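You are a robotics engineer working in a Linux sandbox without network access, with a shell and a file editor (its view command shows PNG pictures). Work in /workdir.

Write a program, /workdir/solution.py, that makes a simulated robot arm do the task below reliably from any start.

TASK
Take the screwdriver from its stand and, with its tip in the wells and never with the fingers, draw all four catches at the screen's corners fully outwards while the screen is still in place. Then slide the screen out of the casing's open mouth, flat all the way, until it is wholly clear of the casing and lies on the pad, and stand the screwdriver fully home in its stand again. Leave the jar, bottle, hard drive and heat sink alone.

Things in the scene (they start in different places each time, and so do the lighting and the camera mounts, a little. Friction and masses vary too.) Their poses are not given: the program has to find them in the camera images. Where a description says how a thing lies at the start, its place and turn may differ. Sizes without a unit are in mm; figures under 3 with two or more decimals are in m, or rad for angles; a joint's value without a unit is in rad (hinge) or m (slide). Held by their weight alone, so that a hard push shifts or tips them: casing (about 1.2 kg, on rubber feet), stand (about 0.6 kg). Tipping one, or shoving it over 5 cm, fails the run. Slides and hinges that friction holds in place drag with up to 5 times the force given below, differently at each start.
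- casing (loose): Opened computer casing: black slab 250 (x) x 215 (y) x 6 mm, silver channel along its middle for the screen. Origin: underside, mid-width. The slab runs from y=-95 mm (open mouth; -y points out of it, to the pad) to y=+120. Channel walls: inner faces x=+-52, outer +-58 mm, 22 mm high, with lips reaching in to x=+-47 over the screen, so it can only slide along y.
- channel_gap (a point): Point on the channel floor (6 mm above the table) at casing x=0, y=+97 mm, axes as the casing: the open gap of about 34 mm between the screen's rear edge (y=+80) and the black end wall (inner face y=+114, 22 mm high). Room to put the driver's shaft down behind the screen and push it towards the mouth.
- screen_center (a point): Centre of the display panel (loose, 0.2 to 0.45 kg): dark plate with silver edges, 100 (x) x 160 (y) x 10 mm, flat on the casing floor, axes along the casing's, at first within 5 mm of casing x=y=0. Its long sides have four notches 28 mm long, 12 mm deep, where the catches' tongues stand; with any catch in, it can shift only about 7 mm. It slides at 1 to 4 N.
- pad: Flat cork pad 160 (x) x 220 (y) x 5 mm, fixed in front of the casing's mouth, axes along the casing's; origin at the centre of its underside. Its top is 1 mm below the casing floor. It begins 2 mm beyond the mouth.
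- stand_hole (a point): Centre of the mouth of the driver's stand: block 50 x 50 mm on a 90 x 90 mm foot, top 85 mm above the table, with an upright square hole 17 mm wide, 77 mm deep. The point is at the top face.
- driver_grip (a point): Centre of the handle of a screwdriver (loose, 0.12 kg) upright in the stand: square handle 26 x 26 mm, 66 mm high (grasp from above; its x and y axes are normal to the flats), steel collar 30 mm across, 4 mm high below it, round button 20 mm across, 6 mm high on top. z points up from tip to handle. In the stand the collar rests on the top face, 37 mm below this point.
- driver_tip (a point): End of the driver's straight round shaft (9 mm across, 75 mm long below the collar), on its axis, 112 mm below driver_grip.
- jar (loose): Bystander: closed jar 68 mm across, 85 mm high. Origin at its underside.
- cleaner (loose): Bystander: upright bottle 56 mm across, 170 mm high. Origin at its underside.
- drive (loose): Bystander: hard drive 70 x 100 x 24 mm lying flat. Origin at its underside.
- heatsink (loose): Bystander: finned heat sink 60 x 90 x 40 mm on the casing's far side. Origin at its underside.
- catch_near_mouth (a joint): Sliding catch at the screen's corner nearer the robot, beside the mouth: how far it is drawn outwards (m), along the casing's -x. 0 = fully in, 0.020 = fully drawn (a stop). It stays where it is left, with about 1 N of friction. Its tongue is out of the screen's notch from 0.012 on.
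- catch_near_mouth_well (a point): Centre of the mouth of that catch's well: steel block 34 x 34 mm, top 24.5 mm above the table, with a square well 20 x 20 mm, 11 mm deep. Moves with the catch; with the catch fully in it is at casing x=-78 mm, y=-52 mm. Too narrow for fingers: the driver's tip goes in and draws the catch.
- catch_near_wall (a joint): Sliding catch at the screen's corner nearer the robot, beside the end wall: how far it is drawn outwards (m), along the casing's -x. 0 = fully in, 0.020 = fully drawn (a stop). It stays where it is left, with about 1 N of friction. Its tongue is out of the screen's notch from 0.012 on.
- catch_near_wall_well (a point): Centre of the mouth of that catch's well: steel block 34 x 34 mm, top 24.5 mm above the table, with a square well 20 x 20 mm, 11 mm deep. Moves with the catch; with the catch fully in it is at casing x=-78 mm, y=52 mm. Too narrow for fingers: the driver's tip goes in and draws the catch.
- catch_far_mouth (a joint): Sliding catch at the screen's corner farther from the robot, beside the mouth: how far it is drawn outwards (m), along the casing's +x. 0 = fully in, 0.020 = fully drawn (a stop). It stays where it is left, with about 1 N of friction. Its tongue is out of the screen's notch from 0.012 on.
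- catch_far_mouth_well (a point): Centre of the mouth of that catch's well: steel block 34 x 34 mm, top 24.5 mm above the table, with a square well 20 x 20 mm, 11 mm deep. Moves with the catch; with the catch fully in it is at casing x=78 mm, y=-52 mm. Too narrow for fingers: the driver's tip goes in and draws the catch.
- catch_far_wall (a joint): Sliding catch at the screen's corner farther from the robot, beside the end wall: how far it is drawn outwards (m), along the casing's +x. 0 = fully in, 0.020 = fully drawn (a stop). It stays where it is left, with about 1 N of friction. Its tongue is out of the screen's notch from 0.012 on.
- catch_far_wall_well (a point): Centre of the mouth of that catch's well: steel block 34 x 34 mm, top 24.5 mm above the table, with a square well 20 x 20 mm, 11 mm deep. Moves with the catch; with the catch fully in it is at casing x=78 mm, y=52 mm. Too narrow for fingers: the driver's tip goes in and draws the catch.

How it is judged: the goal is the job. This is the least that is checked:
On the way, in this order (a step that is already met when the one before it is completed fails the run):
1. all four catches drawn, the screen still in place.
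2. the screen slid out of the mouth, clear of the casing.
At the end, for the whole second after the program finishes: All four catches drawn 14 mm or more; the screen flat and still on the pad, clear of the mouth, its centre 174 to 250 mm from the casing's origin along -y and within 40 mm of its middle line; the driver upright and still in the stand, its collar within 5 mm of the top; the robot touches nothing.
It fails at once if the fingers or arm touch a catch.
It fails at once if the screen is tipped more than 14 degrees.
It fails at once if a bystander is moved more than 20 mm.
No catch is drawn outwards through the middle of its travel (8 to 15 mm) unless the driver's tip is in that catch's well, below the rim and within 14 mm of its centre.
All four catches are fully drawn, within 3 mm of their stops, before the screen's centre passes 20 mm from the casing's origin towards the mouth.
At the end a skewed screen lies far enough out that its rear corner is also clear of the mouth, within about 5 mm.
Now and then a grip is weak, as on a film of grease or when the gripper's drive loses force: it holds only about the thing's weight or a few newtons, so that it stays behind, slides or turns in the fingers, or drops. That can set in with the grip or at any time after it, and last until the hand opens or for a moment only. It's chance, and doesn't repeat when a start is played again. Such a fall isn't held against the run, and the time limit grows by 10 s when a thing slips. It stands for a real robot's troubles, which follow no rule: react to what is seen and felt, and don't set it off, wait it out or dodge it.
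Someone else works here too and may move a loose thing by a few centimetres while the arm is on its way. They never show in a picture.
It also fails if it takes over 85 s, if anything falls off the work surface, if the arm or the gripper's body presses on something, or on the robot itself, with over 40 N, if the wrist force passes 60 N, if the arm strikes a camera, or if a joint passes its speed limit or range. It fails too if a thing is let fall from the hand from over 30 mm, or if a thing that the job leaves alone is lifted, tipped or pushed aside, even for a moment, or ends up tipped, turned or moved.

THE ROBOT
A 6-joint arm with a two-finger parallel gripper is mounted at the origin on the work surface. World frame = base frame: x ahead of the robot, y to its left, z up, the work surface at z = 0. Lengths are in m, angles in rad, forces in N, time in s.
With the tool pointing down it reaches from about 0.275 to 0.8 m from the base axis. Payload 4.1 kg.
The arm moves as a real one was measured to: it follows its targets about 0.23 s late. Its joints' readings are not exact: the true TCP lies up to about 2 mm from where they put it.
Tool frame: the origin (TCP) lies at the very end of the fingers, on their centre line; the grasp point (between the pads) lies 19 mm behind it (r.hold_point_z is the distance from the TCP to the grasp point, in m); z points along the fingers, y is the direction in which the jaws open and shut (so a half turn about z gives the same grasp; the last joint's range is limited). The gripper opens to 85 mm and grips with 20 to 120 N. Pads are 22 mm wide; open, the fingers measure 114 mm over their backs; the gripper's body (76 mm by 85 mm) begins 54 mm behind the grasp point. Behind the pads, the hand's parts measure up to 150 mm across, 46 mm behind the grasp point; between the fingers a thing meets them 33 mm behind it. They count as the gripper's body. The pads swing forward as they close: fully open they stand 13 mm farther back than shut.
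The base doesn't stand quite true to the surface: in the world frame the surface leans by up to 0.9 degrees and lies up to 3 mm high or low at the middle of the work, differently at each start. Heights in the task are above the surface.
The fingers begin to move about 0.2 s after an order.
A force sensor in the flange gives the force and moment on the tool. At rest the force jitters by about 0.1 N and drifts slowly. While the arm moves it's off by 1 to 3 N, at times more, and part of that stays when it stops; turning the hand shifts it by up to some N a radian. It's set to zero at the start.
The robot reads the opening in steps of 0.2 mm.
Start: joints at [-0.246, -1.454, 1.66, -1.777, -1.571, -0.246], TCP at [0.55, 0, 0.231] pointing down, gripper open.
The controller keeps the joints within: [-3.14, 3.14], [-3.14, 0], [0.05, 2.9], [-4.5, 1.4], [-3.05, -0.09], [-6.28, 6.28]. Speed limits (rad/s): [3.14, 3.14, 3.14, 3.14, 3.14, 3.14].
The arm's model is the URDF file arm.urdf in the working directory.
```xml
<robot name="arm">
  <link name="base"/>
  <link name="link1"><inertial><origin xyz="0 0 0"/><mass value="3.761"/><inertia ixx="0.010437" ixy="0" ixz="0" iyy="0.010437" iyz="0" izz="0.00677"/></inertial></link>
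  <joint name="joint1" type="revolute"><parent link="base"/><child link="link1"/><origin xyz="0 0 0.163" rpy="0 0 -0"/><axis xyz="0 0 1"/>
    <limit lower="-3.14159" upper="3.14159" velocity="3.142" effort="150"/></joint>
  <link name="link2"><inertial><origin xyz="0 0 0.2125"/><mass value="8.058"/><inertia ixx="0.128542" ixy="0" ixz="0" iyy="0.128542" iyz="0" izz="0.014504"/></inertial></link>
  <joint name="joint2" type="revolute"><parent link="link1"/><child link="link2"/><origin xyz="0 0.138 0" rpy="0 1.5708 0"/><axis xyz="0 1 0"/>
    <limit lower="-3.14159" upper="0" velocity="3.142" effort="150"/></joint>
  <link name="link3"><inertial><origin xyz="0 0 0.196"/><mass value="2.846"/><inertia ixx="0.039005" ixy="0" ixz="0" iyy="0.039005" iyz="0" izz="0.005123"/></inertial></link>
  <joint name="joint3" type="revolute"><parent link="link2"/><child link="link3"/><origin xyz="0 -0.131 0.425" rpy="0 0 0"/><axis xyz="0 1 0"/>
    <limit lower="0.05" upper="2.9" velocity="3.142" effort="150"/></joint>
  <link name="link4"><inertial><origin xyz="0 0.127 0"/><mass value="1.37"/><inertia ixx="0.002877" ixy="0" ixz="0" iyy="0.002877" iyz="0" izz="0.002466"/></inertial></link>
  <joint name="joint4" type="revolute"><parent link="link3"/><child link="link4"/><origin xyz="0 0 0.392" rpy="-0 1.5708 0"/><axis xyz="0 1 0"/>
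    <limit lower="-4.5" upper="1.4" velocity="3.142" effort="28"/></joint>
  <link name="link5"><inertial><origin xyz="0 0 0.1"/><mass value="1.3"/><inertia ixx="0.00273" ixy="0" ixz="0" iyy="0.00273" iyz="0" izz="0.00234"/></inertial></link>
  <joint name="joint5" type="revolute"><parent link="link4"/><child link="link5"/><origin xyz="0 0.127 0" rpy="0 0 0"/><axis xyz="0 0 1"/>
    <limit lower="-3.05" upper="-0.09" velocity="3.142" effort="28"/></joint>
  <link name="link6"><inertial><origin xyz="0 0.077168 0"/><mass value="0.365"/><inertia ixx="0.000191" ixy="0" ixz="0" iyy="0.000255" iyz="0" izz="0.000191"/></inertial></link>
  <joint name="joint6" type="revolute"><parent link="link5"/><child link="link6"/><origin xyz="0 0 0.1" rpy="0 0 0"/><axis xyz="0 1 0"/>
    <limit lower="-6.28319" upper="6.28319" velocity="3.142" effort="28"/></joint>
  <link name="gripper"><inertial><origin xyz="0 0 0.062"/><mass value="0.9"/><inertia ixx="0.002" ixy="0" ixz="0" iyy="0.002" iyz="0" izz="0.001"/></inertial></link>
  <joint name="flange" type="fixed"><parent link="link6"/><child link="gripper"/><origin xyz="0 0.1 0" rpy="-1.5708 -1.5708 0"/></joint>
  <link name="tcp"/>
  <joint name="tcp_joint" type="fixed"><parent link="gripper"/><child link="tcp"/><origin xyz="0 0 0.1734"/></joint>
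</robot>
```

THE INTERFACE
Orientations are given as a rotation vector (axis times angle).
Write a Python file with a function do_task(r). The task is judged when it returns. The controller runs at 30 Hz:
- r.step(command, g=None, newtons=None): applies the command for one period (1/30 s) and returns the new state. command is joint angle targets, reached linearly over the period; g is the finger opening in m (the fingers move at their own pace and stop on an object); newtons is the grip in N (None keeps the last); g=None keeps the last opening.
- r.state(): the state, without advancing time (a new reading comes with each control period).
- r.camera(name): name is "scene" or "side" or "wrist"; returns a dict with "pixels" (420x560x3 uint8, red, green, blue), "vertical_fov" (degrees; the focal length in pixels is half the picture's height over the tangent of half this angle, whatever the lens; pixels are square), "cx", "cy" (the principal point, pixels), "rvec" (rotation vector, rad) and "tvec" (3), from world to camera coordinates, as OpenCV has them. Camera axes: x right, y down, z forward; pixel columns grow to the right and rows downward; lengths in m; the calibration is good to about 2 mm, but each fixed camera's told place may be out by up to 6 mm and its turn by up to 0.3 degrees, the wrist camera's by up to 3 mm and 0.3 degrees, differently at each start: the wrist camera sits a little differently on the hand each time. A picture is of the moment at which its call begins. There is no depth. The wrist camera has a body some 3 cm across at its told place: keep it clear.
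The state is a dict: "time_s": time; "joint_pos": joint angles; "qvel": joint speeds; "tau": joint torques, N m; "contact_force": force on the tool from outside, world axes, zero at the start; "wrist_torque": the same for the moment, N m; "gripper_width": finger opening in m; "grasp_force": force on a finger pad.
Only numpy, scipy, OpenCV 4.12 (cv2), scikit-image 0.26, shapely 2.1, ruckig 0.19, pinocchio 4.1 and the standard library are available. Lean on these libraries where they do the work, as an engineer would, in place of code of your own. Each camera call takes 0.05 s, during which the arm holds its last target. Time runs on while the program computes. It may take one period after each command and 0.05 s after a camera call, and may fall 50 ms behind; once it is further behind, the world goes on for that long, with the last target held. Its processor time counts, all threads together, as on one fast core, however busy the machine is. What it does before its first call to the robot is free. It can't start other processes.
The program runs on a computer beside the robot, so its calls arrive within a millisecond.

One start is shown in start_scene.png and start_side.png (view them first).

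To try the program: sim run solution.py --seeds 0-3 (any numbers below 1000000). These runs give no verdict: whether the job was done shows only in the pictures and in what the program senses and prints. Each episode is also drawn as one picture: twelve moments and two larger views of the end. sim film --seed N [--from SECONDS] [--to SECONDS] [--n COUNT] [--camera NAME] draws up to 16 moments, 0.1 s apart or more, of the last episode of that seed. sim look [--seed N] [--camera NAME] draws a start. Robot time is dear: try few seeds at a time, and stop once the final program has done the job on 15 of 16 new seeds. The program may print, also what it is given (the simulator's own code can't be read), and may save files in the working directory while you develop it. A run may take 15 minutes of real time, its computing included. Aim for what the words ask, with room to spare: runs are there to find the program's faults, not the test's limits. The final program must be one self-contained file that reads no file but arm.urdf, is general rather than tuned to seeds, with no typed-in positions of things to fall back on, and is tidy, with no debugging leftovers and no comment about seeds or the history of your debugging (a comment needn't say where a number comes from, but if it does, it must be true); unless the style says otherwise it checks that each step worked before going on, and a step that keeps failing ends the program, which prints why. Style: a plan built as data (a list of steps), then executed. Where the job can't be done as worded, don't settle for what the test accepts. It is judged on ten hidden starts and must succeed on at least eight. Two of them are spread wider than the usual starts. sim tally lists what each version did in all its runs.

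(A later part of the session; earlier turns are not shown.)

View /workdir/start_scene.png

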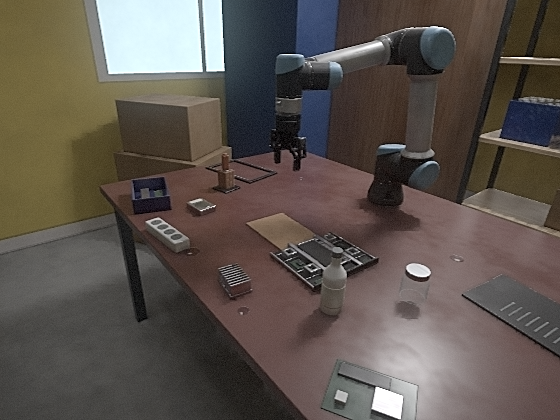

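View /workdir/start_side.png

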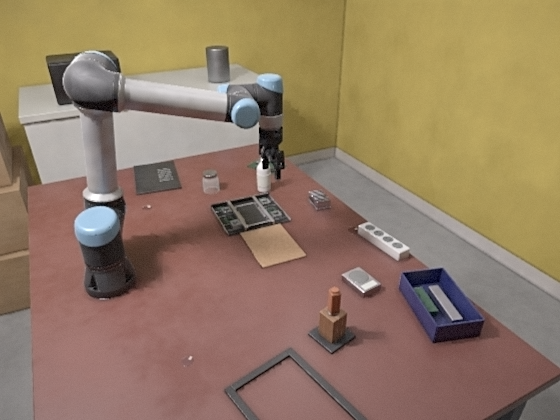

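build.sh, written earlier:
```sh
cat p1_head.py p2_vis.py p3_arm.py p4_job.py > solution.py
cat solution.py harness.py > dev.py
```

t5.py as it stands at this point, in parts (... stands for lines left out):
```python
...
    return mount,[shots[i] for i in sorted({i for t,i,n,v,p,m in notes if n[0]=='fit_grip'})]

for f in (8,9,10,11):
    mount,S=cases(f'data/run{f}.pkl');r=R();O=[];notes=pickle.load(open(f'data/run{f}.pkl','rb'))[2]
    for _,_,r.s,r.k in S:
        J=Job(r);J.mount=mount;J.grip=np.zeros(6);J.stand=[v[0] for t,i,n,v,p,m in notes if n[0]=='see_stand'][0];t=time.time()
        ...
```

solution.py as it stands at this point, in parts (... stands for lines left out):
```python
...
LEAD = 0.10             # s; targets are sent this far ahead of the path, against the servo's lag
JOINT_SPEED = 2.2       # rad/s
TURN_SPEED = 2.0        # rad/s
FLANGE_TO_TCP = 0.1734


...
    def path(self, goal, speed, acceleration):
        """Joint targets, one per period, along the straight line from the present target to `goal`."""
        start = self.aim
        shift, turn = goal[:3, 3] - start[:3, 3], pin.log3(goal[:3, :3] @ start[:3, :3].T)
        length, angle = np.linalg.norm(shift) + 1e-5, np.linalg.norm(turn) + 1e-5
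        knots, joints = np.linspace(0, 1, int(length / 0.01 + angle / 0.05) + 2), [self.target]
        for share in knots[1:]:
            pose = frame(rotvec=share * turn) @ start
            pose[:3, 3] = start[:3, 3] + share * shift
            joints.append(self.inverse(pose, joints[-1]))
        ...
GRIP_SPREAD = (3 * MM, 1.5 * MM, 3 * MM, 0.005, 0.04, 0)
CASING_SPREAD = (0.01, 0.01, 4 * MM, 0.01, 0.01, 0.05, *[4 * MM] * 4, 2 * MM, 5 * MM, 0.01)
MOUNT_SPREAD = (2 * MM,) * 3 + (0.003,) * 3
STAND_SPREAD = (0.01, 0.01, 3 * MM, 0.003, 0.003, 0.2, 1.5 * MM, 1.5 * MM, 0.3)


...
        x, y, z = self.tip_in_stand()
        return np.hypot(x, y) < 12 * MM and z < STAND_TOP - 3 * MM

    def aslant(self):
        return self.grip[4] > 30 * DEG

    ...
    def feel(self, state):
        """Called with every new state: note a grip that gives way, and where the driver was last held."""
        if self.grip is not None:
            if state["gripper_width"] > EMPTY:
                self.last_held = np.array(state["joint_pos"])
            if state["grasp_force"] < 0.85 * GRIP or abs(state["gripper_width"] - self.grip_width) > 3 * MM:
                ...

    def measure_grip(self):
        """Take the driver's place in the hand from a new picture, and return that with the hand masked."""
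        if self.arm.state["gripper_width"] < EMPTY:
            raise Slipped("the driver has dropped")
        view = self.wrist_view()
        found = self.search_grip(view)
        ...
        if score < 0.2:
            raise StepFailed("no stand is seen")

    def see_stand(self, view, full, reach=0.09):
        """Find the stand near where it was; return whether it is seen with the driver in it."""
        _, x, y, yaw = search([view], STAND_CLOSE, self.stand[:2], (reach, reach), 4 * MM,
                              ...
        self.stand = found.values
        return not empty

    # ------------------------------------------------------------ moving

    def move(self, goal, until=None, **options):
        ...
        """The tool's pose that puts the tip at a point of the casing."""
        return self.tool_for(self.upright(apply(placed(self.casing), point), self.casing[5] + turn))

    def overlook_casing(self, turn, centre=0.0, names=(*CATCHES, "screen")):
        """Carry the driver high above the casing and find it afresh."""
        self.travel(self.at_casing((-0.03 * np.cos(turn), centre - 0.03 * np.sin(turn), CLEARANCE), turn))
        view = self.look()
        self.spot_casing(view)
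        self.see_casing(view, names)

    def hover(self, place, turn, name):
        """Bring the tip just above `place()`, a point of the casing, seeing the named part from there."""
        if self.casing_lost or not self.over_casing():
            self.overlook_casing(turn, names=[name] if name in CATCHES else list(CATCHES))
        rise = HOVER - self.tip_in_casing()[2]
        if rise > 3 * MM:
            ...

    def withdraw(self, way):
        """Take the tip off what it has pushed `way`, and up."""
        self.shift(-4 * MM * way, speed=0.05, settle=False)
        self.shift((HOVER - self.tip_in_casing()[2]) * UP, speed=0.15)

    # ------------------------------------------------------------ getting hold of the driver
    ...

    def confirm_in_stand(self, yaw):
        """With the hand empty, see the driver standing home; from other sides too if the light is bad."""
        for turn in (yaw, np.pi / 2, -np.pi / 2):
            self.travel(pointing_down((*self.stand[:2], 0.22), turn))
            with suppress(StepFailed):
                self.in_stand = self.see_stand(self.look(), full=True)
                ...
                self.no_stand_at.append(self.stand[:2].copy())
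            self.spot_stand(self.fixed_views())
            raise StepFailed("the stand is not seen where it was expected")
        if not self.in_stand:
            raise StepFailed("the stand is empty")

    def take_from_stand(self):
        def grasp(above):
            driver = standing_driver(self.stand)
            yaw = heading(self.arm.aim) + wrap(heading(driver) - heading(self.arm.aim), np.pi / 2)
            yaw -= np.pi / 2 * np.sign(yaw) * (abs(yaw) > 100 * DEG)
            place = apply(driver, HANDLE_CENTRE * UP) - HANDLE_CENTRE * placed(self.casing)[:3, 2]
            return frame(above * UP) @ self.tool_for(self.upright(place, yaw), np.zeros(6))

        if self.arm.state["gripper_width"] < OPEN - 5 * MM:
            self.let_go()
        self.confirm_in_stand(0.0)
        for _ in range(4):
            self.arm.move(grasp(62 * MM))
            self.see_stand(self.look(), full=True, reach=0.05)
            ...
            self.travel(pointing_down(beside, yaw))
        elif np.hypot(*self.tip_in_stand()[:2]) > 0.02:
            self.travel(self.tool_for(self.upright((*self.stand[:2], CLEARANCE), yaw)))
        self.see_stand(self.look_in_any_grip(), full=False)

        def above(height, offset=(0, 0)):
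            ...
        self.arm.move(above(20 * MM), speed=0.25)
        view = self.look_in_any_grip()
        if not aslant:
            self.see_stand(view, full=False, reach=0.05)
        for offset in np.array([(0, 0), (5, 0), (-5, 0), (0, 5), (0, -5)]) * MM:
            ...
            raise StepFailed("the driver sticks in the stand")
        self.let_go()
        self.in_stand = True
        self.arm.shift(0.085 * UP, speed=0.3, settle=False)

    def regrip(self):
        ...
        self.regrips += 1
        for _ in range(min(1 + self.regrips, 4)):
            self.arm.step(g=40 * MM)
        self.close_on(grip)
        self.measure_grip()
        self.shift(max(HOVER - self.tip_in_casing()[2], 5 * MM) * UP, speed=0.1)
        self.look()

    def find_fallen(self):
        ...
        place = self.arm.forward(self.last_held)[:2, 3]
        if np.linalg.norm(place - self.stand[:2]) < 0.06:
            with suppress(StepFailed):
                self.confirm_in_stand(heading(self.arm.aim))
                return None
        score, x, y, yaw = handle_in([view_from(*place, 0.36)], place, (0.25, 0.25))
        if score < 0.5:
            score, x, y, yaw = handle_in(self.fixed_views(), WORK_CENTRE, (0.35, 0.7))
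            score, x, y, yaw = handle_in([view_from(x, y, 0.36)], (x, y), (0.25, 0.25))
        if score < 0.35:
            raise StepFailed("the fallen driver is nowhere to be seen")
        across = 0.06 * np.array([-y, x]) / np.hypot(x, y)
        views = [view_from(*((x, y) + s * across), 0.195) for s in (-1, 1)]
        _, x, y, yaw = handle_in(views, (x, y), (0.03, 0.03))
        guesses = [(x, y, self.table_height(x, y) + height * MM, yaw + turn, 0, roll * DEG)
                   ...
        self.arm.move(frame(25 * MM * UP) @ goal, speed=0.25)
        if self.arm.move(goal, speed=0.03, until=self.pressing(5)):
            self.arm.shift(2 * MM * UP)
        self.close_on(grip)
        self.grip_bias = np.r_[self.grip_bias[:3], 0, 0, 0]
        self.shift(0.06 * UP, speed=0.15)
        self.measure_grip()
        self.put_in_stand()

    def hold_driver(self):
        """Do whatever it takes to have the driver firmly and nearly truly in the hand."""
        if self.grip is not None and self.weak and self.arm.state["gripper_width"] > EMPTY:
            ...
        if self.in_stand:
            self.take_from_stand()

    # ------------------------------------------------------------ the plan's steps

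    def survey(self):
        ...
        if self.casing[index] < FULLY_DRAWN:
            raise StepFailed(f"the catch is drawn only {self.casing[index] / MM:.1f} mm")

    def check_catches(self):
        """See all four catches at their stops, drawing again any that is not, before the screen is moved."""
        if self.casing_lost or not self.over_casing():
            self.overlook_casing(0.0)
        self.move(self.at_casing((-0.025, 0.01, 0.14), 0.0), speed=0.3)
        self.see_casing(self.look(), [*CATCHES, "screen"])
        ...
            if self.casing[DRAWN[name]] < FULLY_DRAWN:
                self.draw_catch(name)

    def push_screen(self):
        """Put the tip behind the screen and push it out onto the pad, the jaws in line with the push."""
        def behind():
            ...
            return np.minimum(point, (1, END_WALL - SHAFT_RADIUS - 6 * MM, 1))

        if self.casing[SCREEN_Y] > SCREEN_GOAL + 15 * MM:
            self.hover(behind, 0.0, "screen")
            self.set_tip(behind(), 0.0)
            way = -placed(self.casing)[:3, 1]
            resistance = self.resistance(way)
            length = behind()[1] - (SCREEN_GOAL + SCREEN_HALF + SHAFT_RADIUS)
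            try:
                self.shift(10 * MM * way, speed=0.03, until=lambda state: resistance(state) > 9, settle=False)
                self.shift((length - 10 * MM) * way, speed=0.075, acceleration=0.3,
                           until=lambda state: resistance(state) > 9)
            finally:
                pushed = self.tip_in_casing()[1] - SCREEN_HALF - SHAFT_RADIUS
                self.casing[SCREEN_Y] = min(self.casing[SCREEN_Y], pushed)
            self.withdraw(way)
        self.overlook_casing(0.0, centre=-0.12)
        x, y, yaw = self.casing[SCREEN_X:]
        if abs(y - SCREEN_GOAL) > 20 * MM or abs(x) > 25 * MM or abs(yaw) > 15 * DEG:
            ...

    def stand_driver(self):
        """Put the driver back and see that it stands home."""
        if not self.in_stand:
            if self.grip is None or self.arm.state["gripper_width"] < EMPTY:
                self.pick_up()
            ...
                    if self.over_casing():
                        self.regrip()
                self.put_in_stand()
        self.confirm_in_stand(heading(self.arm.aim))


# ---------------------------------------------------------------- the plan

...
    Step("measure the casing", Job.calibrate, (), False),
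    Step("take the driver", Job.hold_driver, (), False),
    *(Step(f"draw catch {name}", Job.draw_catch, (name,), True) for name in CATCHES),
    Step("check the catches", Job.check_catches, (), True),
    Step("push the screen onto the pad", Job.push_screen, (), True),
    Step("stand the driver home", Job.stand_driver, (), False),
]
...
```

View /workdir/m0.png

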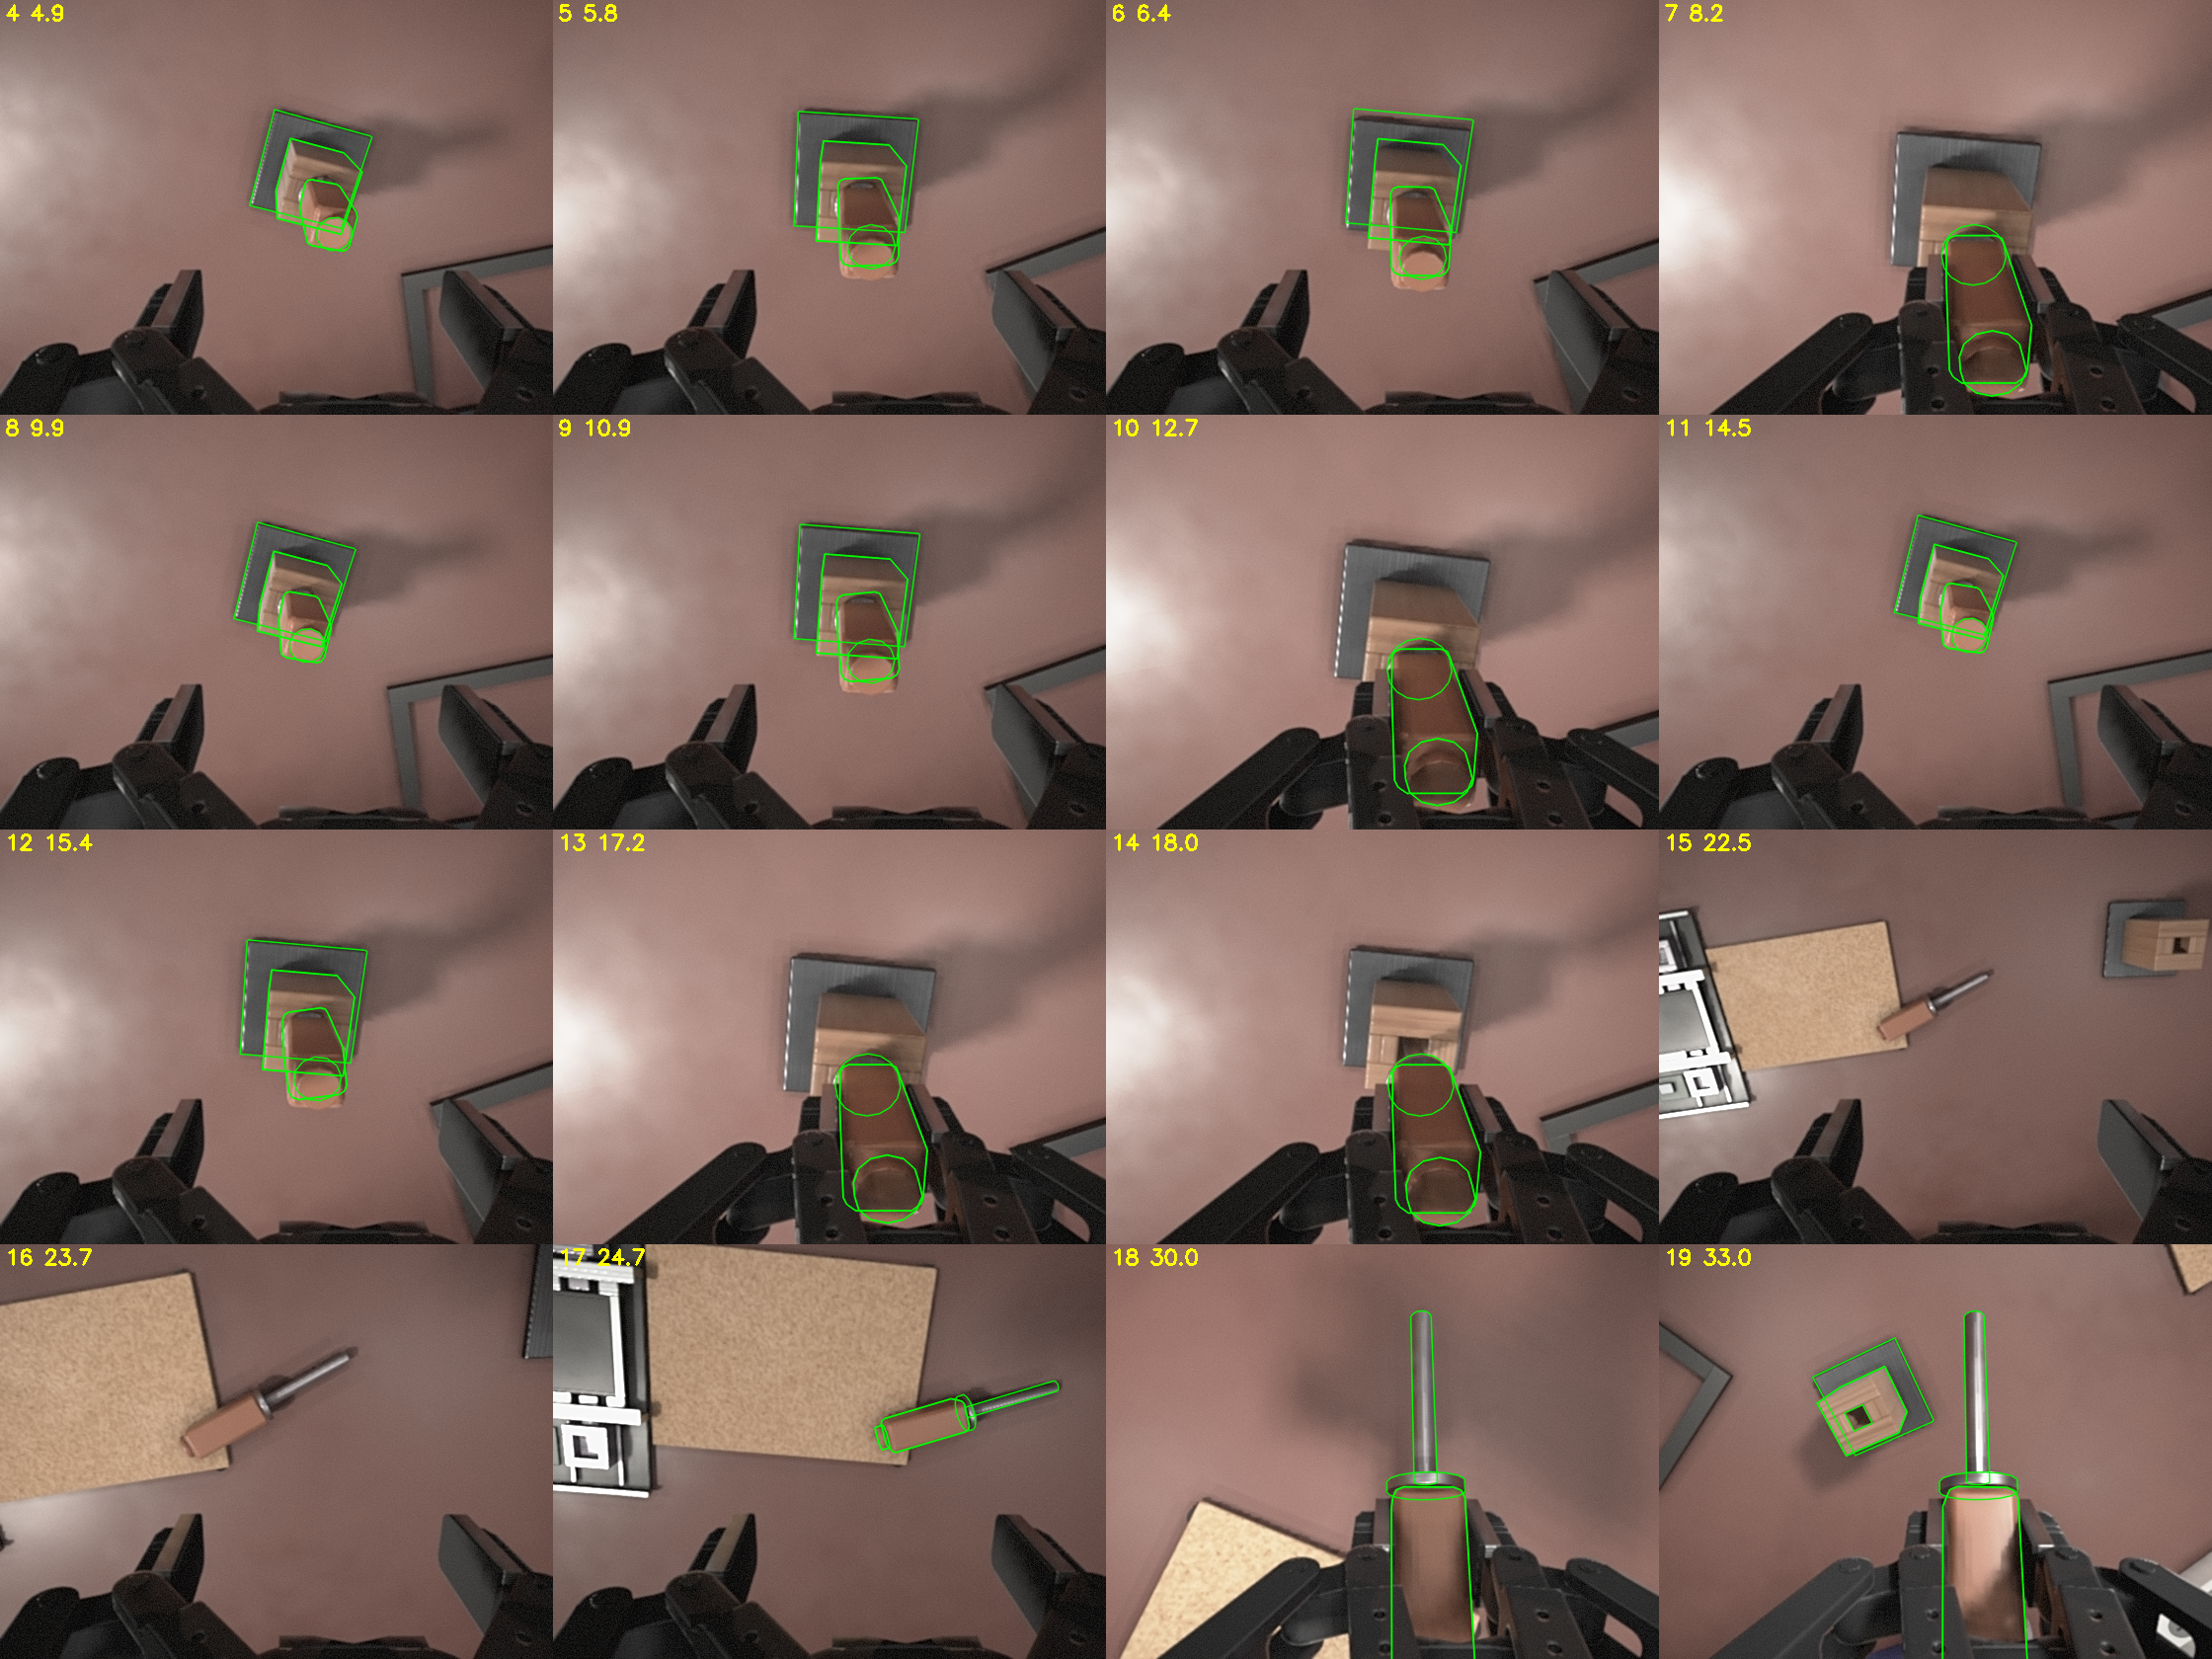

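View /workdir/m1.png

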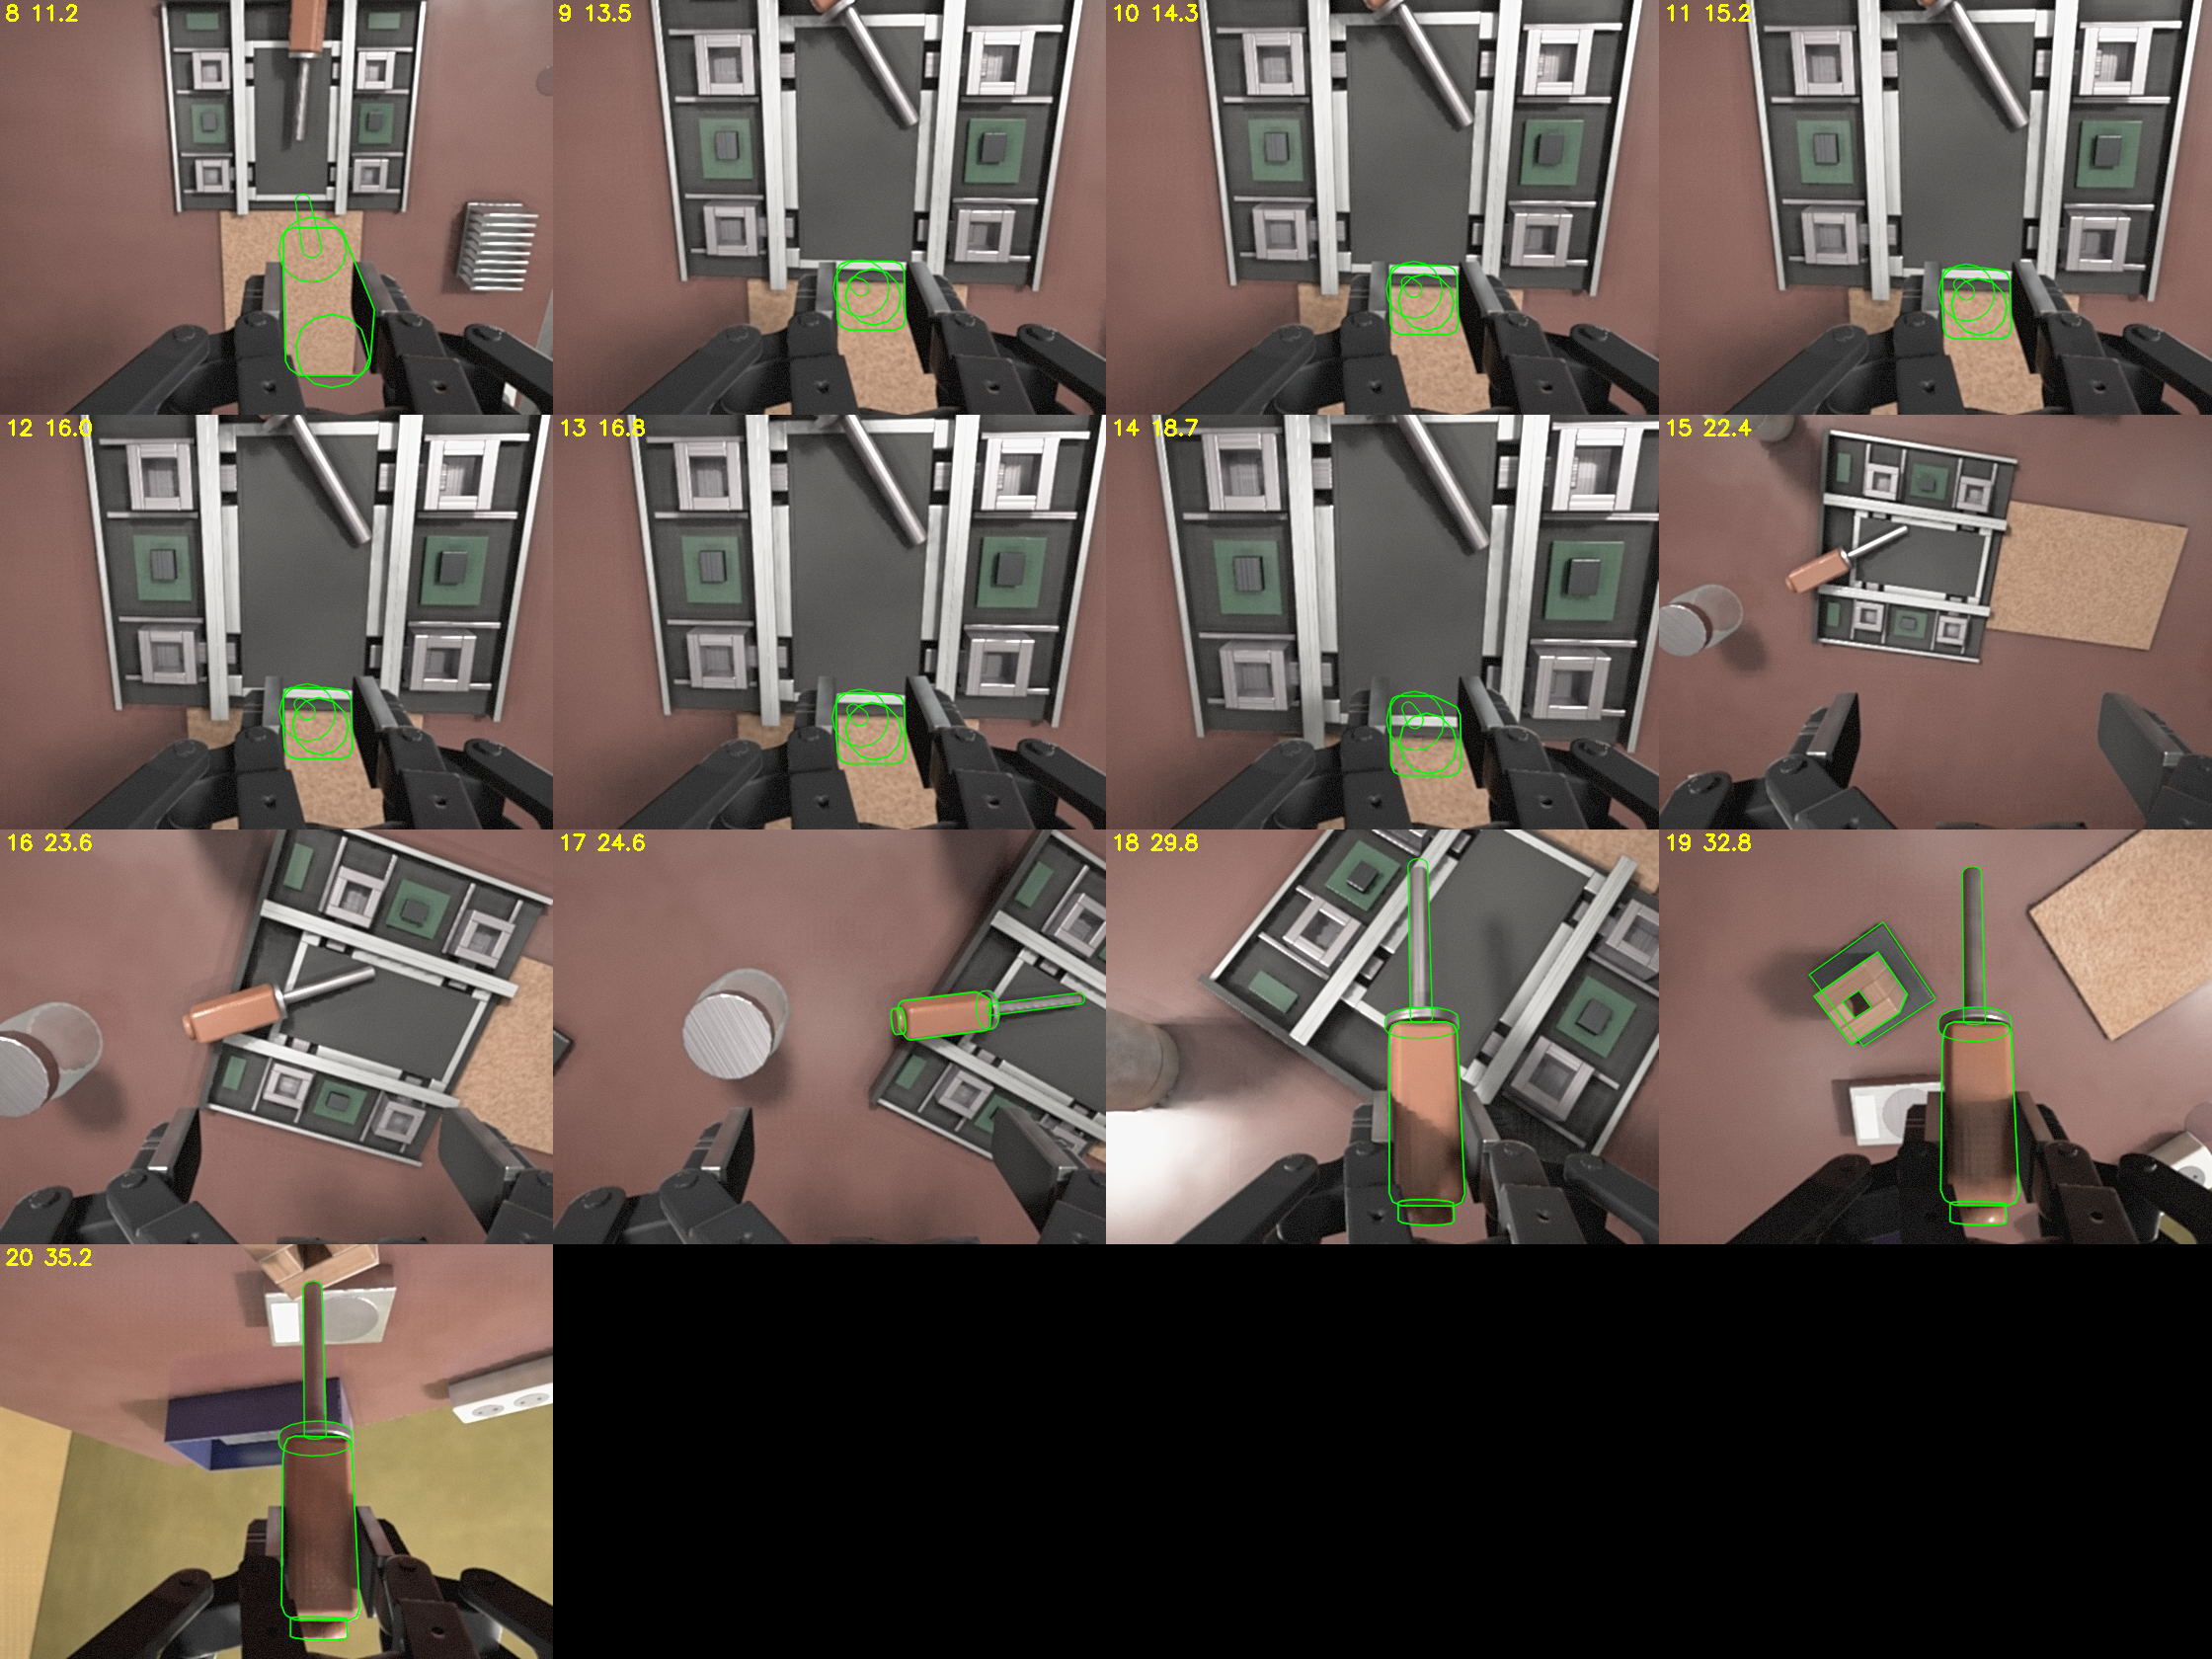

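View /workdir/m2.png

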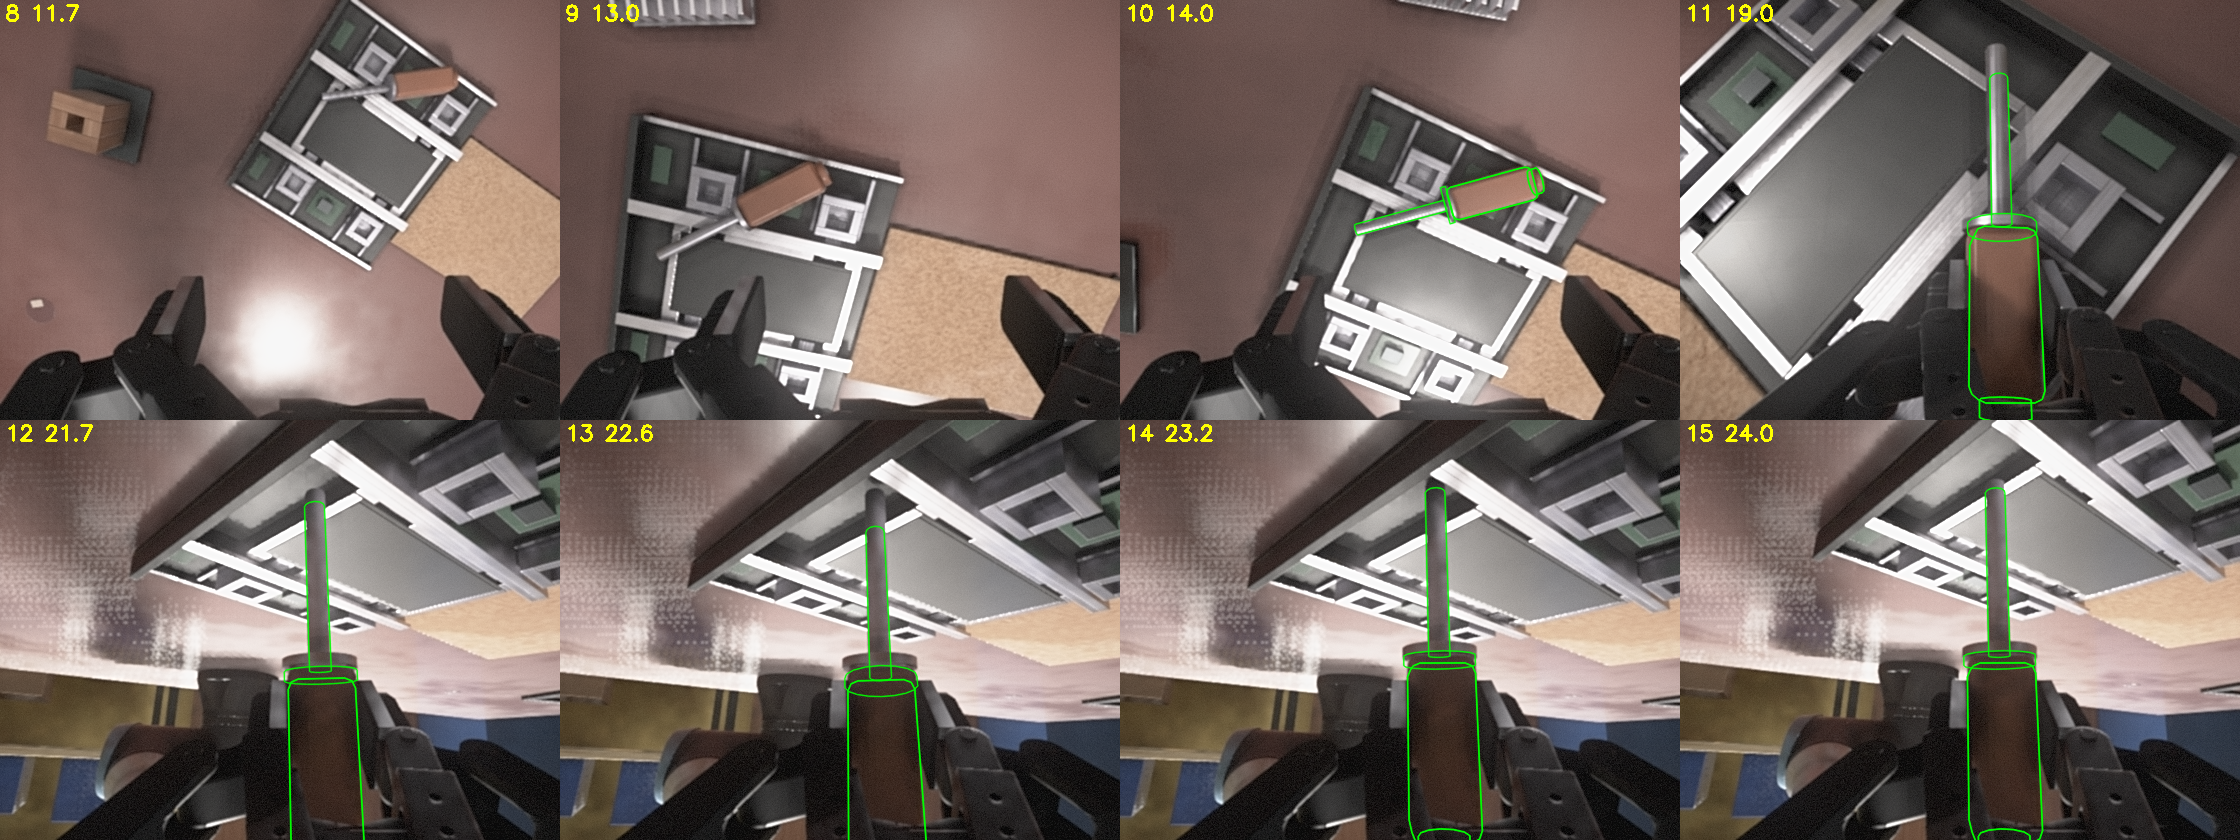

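```bash
cd /workdir; python - <<'E'
s=open('p3_arm.py').read()
def rep(a,b):
    global s
    assert s.count(a)==1,(s.count(a),a)
    s=s.replace(a,b)
rep('''        shift, turn = goal[:3, 3] - start[:3, 3], pin.log3(goal[:3, :3] @ start[:3, :3].T)
        length, angle = np.linalg.norm(shift) + 1e-5, np.linalg.norm(turn) + 1e-5
''','''        turn = wrap(heading(goal) - heading(start))
        if abs(self.target[5] - turn) > WRIST_WIND and abs(turn) > np.pi / 3 and turn * self.target[5] < 0:
            turn -= 2 * np.pi * np.sign(turn)
        tilt = pin.log3((frame(rotvec=-turn * UP) @ goal)[:3, :3] @ start[:3, :3].T)
        shift = goal[:3, 3] - start[:3, 3]
        length, angle = np.linalg.norm(shift) + 1e-5, np.hypot(turn, np.linalg.norm(tilt)) + 1e-5
''')
rep("pose = frame(rotvec=share * turn) @ start","pose = frame(rotvec=share * turn * UP) @ frame(rotvec=share * tilt) @ start")
rep("FLANGE_TO_TCP =","WRIST_WIND = 4.5        # rad; the hand turns the long way round rather than wind the last joint further\nFLANGE_TO_TCP =")
open('p3_arm.py','w').write(s)

s=open('p4_job.py').read()
a=s.index('    def see_stand');b=s.index('    # ------------------------------------------------------------ moving')
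s=s[:a]+'''    def see_stand(self, view, may_be_full, reach=0.09):
        """Find the stand near where it was; return whether the driver is in it."""
        _, x, y, yaw = search([view], STAND_CLOSE, self.stand[:2], (reach, reach), 4 * MM,
                              np.arange(0, 90, 7.5) * DEG)[0]
        guess = np.array([x, y, self.table_height(x, y), *self.casing[3:5], yaw, 0, 0, 0])
        found = fit([view], empty_stand_model, guess, (*STAND_SPREAD, 0, 0, 0), (10, 5, 2))
        full = found.support["hole"] < 0.6
        if full and may_be_full:
            guesses = [self.stand, *(np.r_[guess[:8], turn * DEG] for turn in range(0, 90, 18))]
            found = best_fit([view], full_stand_model, guesses, (*STAND_SPREAD, 0, 0, 0.3),
                             ("handle", "button", "block", "foot"), (12, 6, 3))
            found = fit([view], full_stand_model, found.values, (*STAND_SPREAD, 1 * MM, 1 * MM, 0.3), (4, 2))
        if found.support["block"] + found.support["foot"] < 0.9 or (full and found.support.get("handle", 0) < 0.25):
            raise StepFailed("the stand is not as expected")
        self.stand = found.values
        return full

'''+s[b:]
s=s.replace("full=True","may_be_full=True").replace("full=False","may_be_full=False")
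rep("0.003, 0.003, 0.2, 1.5 * MM, 1.5 * MM, 0.3)","0.003, 0.003, 0.2)")
rep('''    def aslant(self):''','''    def holding(self):
        """Whether anything is between the pads, however weakly gripped."""
        return self.grip is not None and self.arm.state["gripper_width"] > EMPTY and self.arm.state["grasp_force"] > 0.1

    def aslant(self):''')
rep('''            if state["gripper_width"] > EMPTY:''','''            if self.holding():''')
rep('''        if self.arm.state["gripper_width"] < EMPTY:
            raise Slipped''','''        if not self.holding():
            raise Slipped''')
rep('''        self.close_on(grip)
        self.grip_bias = np.r_[self.grip_bias[:3], 0, 0, 0]
        self.shift(0.06 * UP, speed=0.15)
''','''        goal, self.grip_bias = self.arm.aim, np.r_[self.grip_bias[:3], 0, 0, 0]
        for _ in range(3):
            self.close_on(grip)
            with suppress(Slipped):
                self.shift(0.06 * UP, speed=0.15, acceleration=0.6)
                break
            if not self.holding():
                raise Slipped("the driver stayed behind")
            self.arm.move(goal, speed=0.03, until=self.pressing())
            self.let_go(PICK_OPENING)
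        else:
            raise Slipped("the grip gives way again and again")
''')
a=s.index('    def hold_driver');b=s.index("    # ------------------------------------------------------------ the plan's steps")
s=s[:a]+'''    def recover(self):
        """After a slip or a drop, get the driver firmly into the hand or else back into the stand."""
        if self.weak and self.holding():
            self.measure_grip()
            if self.over_casing() and not self.aslant():
                self.regrip()
            else:
                self.put_in_stand()
        elif not self.in_stand and not self.holding():
            self.pick_up()

    def hold_driver(self):
        """Have the driver firmly in the hand, and true enough to work with."""
        self.recover()
        if self.grip is not None and np.any(np.abs(self.grip[[0, 2, 4]]) > (8 * MM, 12 * MM, 15 * DEG)):
            self.put_in_stand()
        if self.in_stand:
            self.take_from_stand()

'''+s[b:]
a=s.index('        if not self.in_stand:\n            if self.grip is None or');b=s.index("        self.confirm_in_stand(heading(self.arm.aim))\n\n\n")
s=s[:a]+'''        self.recover()
        if not self.in_stand:
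            self.put_in_stand()
'''+s[b:]
a=s.index('    def check_catches');b=s.index("    def push_screen")
s=s[:a]+s[b:]
rep('''    Step("check the catches", Job.check_catches, (), True),
''','')
rep('''            self.hover(behind, 0.0, "screen")
''','''            self.hover(behind, 0.0, "screen")
            for name in CATCHES:
                if self.casing[DRAWN[name]] < FULLY_DRAWN - 1 * MM:
                    self.draw_catch(name)
                    raise StepFailed(f"catch {name} had to be drawn again first")
''')
rep("self.overlook_casing(turn, names=[name] if name in CATCHES else list(CATCHES))","self.overlook_casing(turn)")
rep("def overlook_casing(self, turn, centre=0.0, names=(*CATCHES, \"screen\")):","def overlook_casing(self, turn):")
rep('''        self.travel(self.at_casing((-0.03 * np.cos(turn), centre - 0.03 * np.sin(turn), CLEARANCE), turn))
        view = self.look()
        self.spot_casing(view)
        self.see_casing(view, names)''','''        middle = 0.6 * self.casing[SCREEN_Y] if turn == 0 else 0.0
        self.travel(self.at_casing((-0.03 * np.cos(turn), middle - 0.03 * np.sin(turn), CLEARANCE), turn))
        view = self.look()
        self.spot_casing(view)
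        self.see_casing(view, [*CATCHES, "screen"])''')
rep("self.overlook_casing(0.0, centre=-0.12)","self.overlook_casing(0.0)")
rep('''        self.shift(-4 * MM * way, speed=0.05, settle=False)
        self.shift((HOVER - self.tip_in_casing()[2]) * UP, speed=0.15)''','''        self.shift(-3 * MM * way + 3 * MM * UP, speed=0.05, settle=False)
        self.move(self.at_casing((*self.tip_in_casing()[:2], HOVER), turn), speed=0.15)''') if 0 else None
rep('''        self.shift(-4 * MM * way, speed=0.05, settle=False)
        self.shift((HOVER - self.tip_in_casing()[2]) * UP, speed=0.15)''','''        self.shift((HOVER - self.tip_in_casing()[2]) * UP - 8 * MM * way, speed=0.15)''')
rep("speed=0.075, acceleration=0.3","speed=0.09, acceleration=0.3")
rep("        self.confirm_in_stand(0.0)\n","        self.confirm_in_stand(np.pi / 2)\n")
rep("for turn in (yaw, np.pi / 2, -np.pi / 2):","for turn in (yaw, yaw - np.pi / 2, yaw - np.pi):")
rep("            yaw -= np.pi / 2 * np.sign(yaw) * (abs(yaw) > 100 * DEG)\n","")
rep("self.arm.shift(0.085 * UP, speed=0.3, settle=False)","self.arm.shift((STAND_VIEW - self.arm.aim[2, 3]) * UP, speed=0.4, settle=False)")
rep("pointing_down((*self.stand[:2], 0.22), turn)","pointing_down((*self.stand[:2], STAND_VIEW), turn)")
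rep("HOVER = ","STAND_VIEW = 0.21           # height of the empty fingers while the camera looks at the stand\nHOVER = ")
rep('''        across = 0.06 * np.array([-y, x]) / np.hypot(x, y)
''','''        across = 0.05 * np.array([-y, x]) / np.hypot(x, y)
''')
open('p4_job.py','w').write(s)
E
sh build.sh
cat > t7.py <<'E'
import pickle,sys,time,glob
exec(open('solution.py').read())
np.set_printoptions(precision=1,suppress=True,linewidth=200)
class R:
    hold_point_z=.0187
    def state(s):return s.s
    def camera(s,n):return s.k
for f in sys.argv[1:]:
    log,shots,notes=pickle.load(open(f'data/run{f}.pkl','rb'));c=[v[0] for t,i,n,v,p,m in notes if n[0]=='calibrate'][-1]
    idx=sorted({i for t,i,n,v,p,m in notes if n[0]=='see_stand' and 'handle' in v[1]});r=R();first=[v[0] for t,i,n,v,p,m in notes if n[0]=='see_stand'][0];print(f)
    for i in idx:
        _,_,r.s,r.k=shots[i];J=Job(r);J.mount=c[13:];J.casing=c[:13];J.stand[:2]=first[:2]+.01;t=time.time()
        try:J.see_stand(J.look(),True)
        except StepFailed as e:print(e)
        F=fit([J.look()],full_stand_model,J.stand,[1e-9]+[0]*8,(2,))
        print('  ',i,J.stand[[0,1,2,6,7]]*1e3,round((J.stand[5]+J.stand[8])/DEG%90),{k:round(float(v),2) for k,v in F.support.items()},round(time.time()-t,2))
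E
python t7.py 8 9 10 11 12 37 39
```

```text
8
   4 [ 459.3 -354.3   -3.2   -0.1    0.1] 20 {'button': 0.43, 'handle': 0.61, 'block shading': 0.8, 'block': 0.72, 'foot': 0.88} 0.35
   5 [ 459.3 -354.2   -2.8   -0.1    0.1] 19 {'button': 0.5, 'handle': 0.67, 'block shading': 0.77, 'block': 0.67, 'foot': 0.82} 0.34
   27 [ 459.2 -353.9   -2.7   -0.2   -0.5] 90 {'button': 0.39, 'handle': 0.55, 'block shading': 0.68, 'block': 0.69, 'foot': 0.71} 0.35
9
   4 [498.1 333.4  -3.9  -0.2  -0.1] 22 {'button': 0.51, 'handle': 0.44, 'block shading': 0.39, 'block': 0.85, 'foot': 0.95} 0.34
   5 [498.7 333.2  -3.3   0.    0. ] 22 {'button': 0.59, 'handle': 0.54, 'block shading': 0.5, 'block': 0.57, 'foot': 1.0} 0.38
   27 [498.4 333.4  -3.4   0.3   0.1] 0 {'button': 0.39, 'handle': 0.52, 'block shading': 0.43, 'block': 0.82, 'foot': 0.96} 0.37
10
   4 [567.6 321.1  -0.3   0.2   0.1] 7 {'button': 0.56, 'handle': 0.4, 'block shading': 0.8, 'block': 0.89, 'foot': 1.0} 0.35
   5 [567.8 320.5   0.1   0.1   0.1] 6 {'button': 0.43, 'handle': 0.46, 'block shading': 0.7, 'block': 0.91, 'foot': 0.96} 0.35
   8 [567.4 320.8  -0.2   0.1   0.2] 5 {'button': 0.55, 'handle': 0.48, 'block shading': 0.77, 'block': 0.89, 'foot': 0.98} 0.36
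   9 [567.8 320.5  -0.    0.    0.2] 5 {'button': 0.43, 'handle': 0.51, 'block shading': 0.68, 'block': 0.91, 'foot': 0.97} 0.39
   31 [567.7 320.6  -0.    0.    0.3] 1 {'button': 0.51, 'handle': 0.46, 'block shading': 0.72, 'block': 0.91, 'foot': 0.99} 0.36
11
   4 [ 514.8 -324.7   -7.6   -0.5    0.1] 52 {'button': 0.7, 'handle': 0.28, 'block shading': 0.86, 'block': 0.9, 'foot': 1.0} 0.35
   5 [ 514.9 -324.9   -6.4   -0.5   -0.1] 51 {'button': 0.42, 'handle': 0.52, 'block shading': 0.78, 'block': 0.57, 'foot': 0.98} 0.35
   26 [ 514.7 -324.6   -8.2    0.3   -0.1] 85 {'button': 0.68, 'handle': 0.52, 'block shading': 0.94, 'block': 0.93, 'foot': 1.0} 0.34
   27 [ 514.7 -325.1   -7.5    0.4   -0.2] 84 {'button': 0.58, 'handle': 0.53, 'block shading': 0.85, 'block': 0.94, 'foot': 0.97} 0.34
12
   4 [482.7 373.3  -3.5   0.   -0. ] 16 {'button': 0.73, 'handle': 0.47, 'block shading': 0.86, 'block': 0.81, 'foot': 1.0} 0.36
   5 [483.  373.1  -3.6   0.    0.1] 16 {'button': 0.43, 'handle': 0.47, 'block shading': 0.7, 'block': 0.67, 'foot': 1.0} 0.34
37
   4 [ 514.8 -324.8   -8.    -0.5    0. ] 51 {'button': 0.72, 'handle': 0.39, 'block shading': 0.89, 'block': 0.91, 'foot': 1.0} 0.31
   5 [ 514.9 -324.8   -6.5   -0.5   -0.1] 50 {'button': 0.33, 'handle': 0.55, 'block shading': 0.86, 'block': 0.61, 'foot': 0.98} 0.34
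   21 [ 514.6 -324.6   -8.4    0.9   -1.2] 55 {'button': 0.78, 'handle': 0.51, 'block shading': 0.91, 'block': 0.9, 'foot': 1.0} 0.36
   22 [ 514.8 -324.9   -5.7    1.5   -1.2] 54 {'button': 0.6, 'handle': 0.53, 'block shading': 0.75, 'block': 0.62, 'foot': 0.92} 0.35
39
   4 [ 473.5 -388.3  -11.4   -0.1    0.1] 78 {'button': 0.75, 'handle': 0.56, 'block shading': 0.77, 'block': 0.85, 'foot': 0.92} 0.35
   5 [ 473.3 -388.5  -10.1   -0.2    0.2] 80 {'button': 0.48, 'handle': 0.5, 'block shading': 0.72, 'block': 0.93, 'foot': 0.93} 0.36
   6 [ 473.3 -388.4  -10.1   -0.1    0.2] 79 {'button': 0.51, 'handle': 0.54, 'block shading': 0.72, 'block': 0.95, 'foot': 0.89} 0.36
   8 [ 473.5 -388.2  -10.8    0.2    0.1] 79 {'button': 0.69, 'handle': 0.56, 'block shading': 0.81, 'block': 0.86, 'foot': 0.92} 0.35
   9 [ 473.3 -388.5  -10.1    0.2    0.1] 79 {'button': 0.58, 'handle': 0.5, 'block shading': 0.67, 'block': 0.95, 'foot': 0.97} 0.38
   11 [ 473.6 -388.2  -10.9    0.     0. ] 80 {'button': 0.72, 'handle': 0.58, 'block shading': 0.85, 'block': 0.85, 'foot': 0.9} 0.31
   12 [ 473.3 -388.5  -10.1   -0.1    0.1] 80 {'button': 0.61, 'handle': 0.55, 'block shading': 0.71, 'block': 0.95, 'foot': 0.92} 0.31
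   21 [ 473.5 -388.1  -10.7   -0.2   -0.9] 47 {'button': 0.66, 'handle': 0.52, 'block shading': 0.85, 'block': 0.82, 'foot': 0.84} 0.34
   22 [ 473.1 -388.6  -10.    -0.3   -0.7] 48 {'button': 0.61, 'handle': 0.46, 'block shading': 0.8, 'block': 0.93, 'foot': 0.9} 0.33
```

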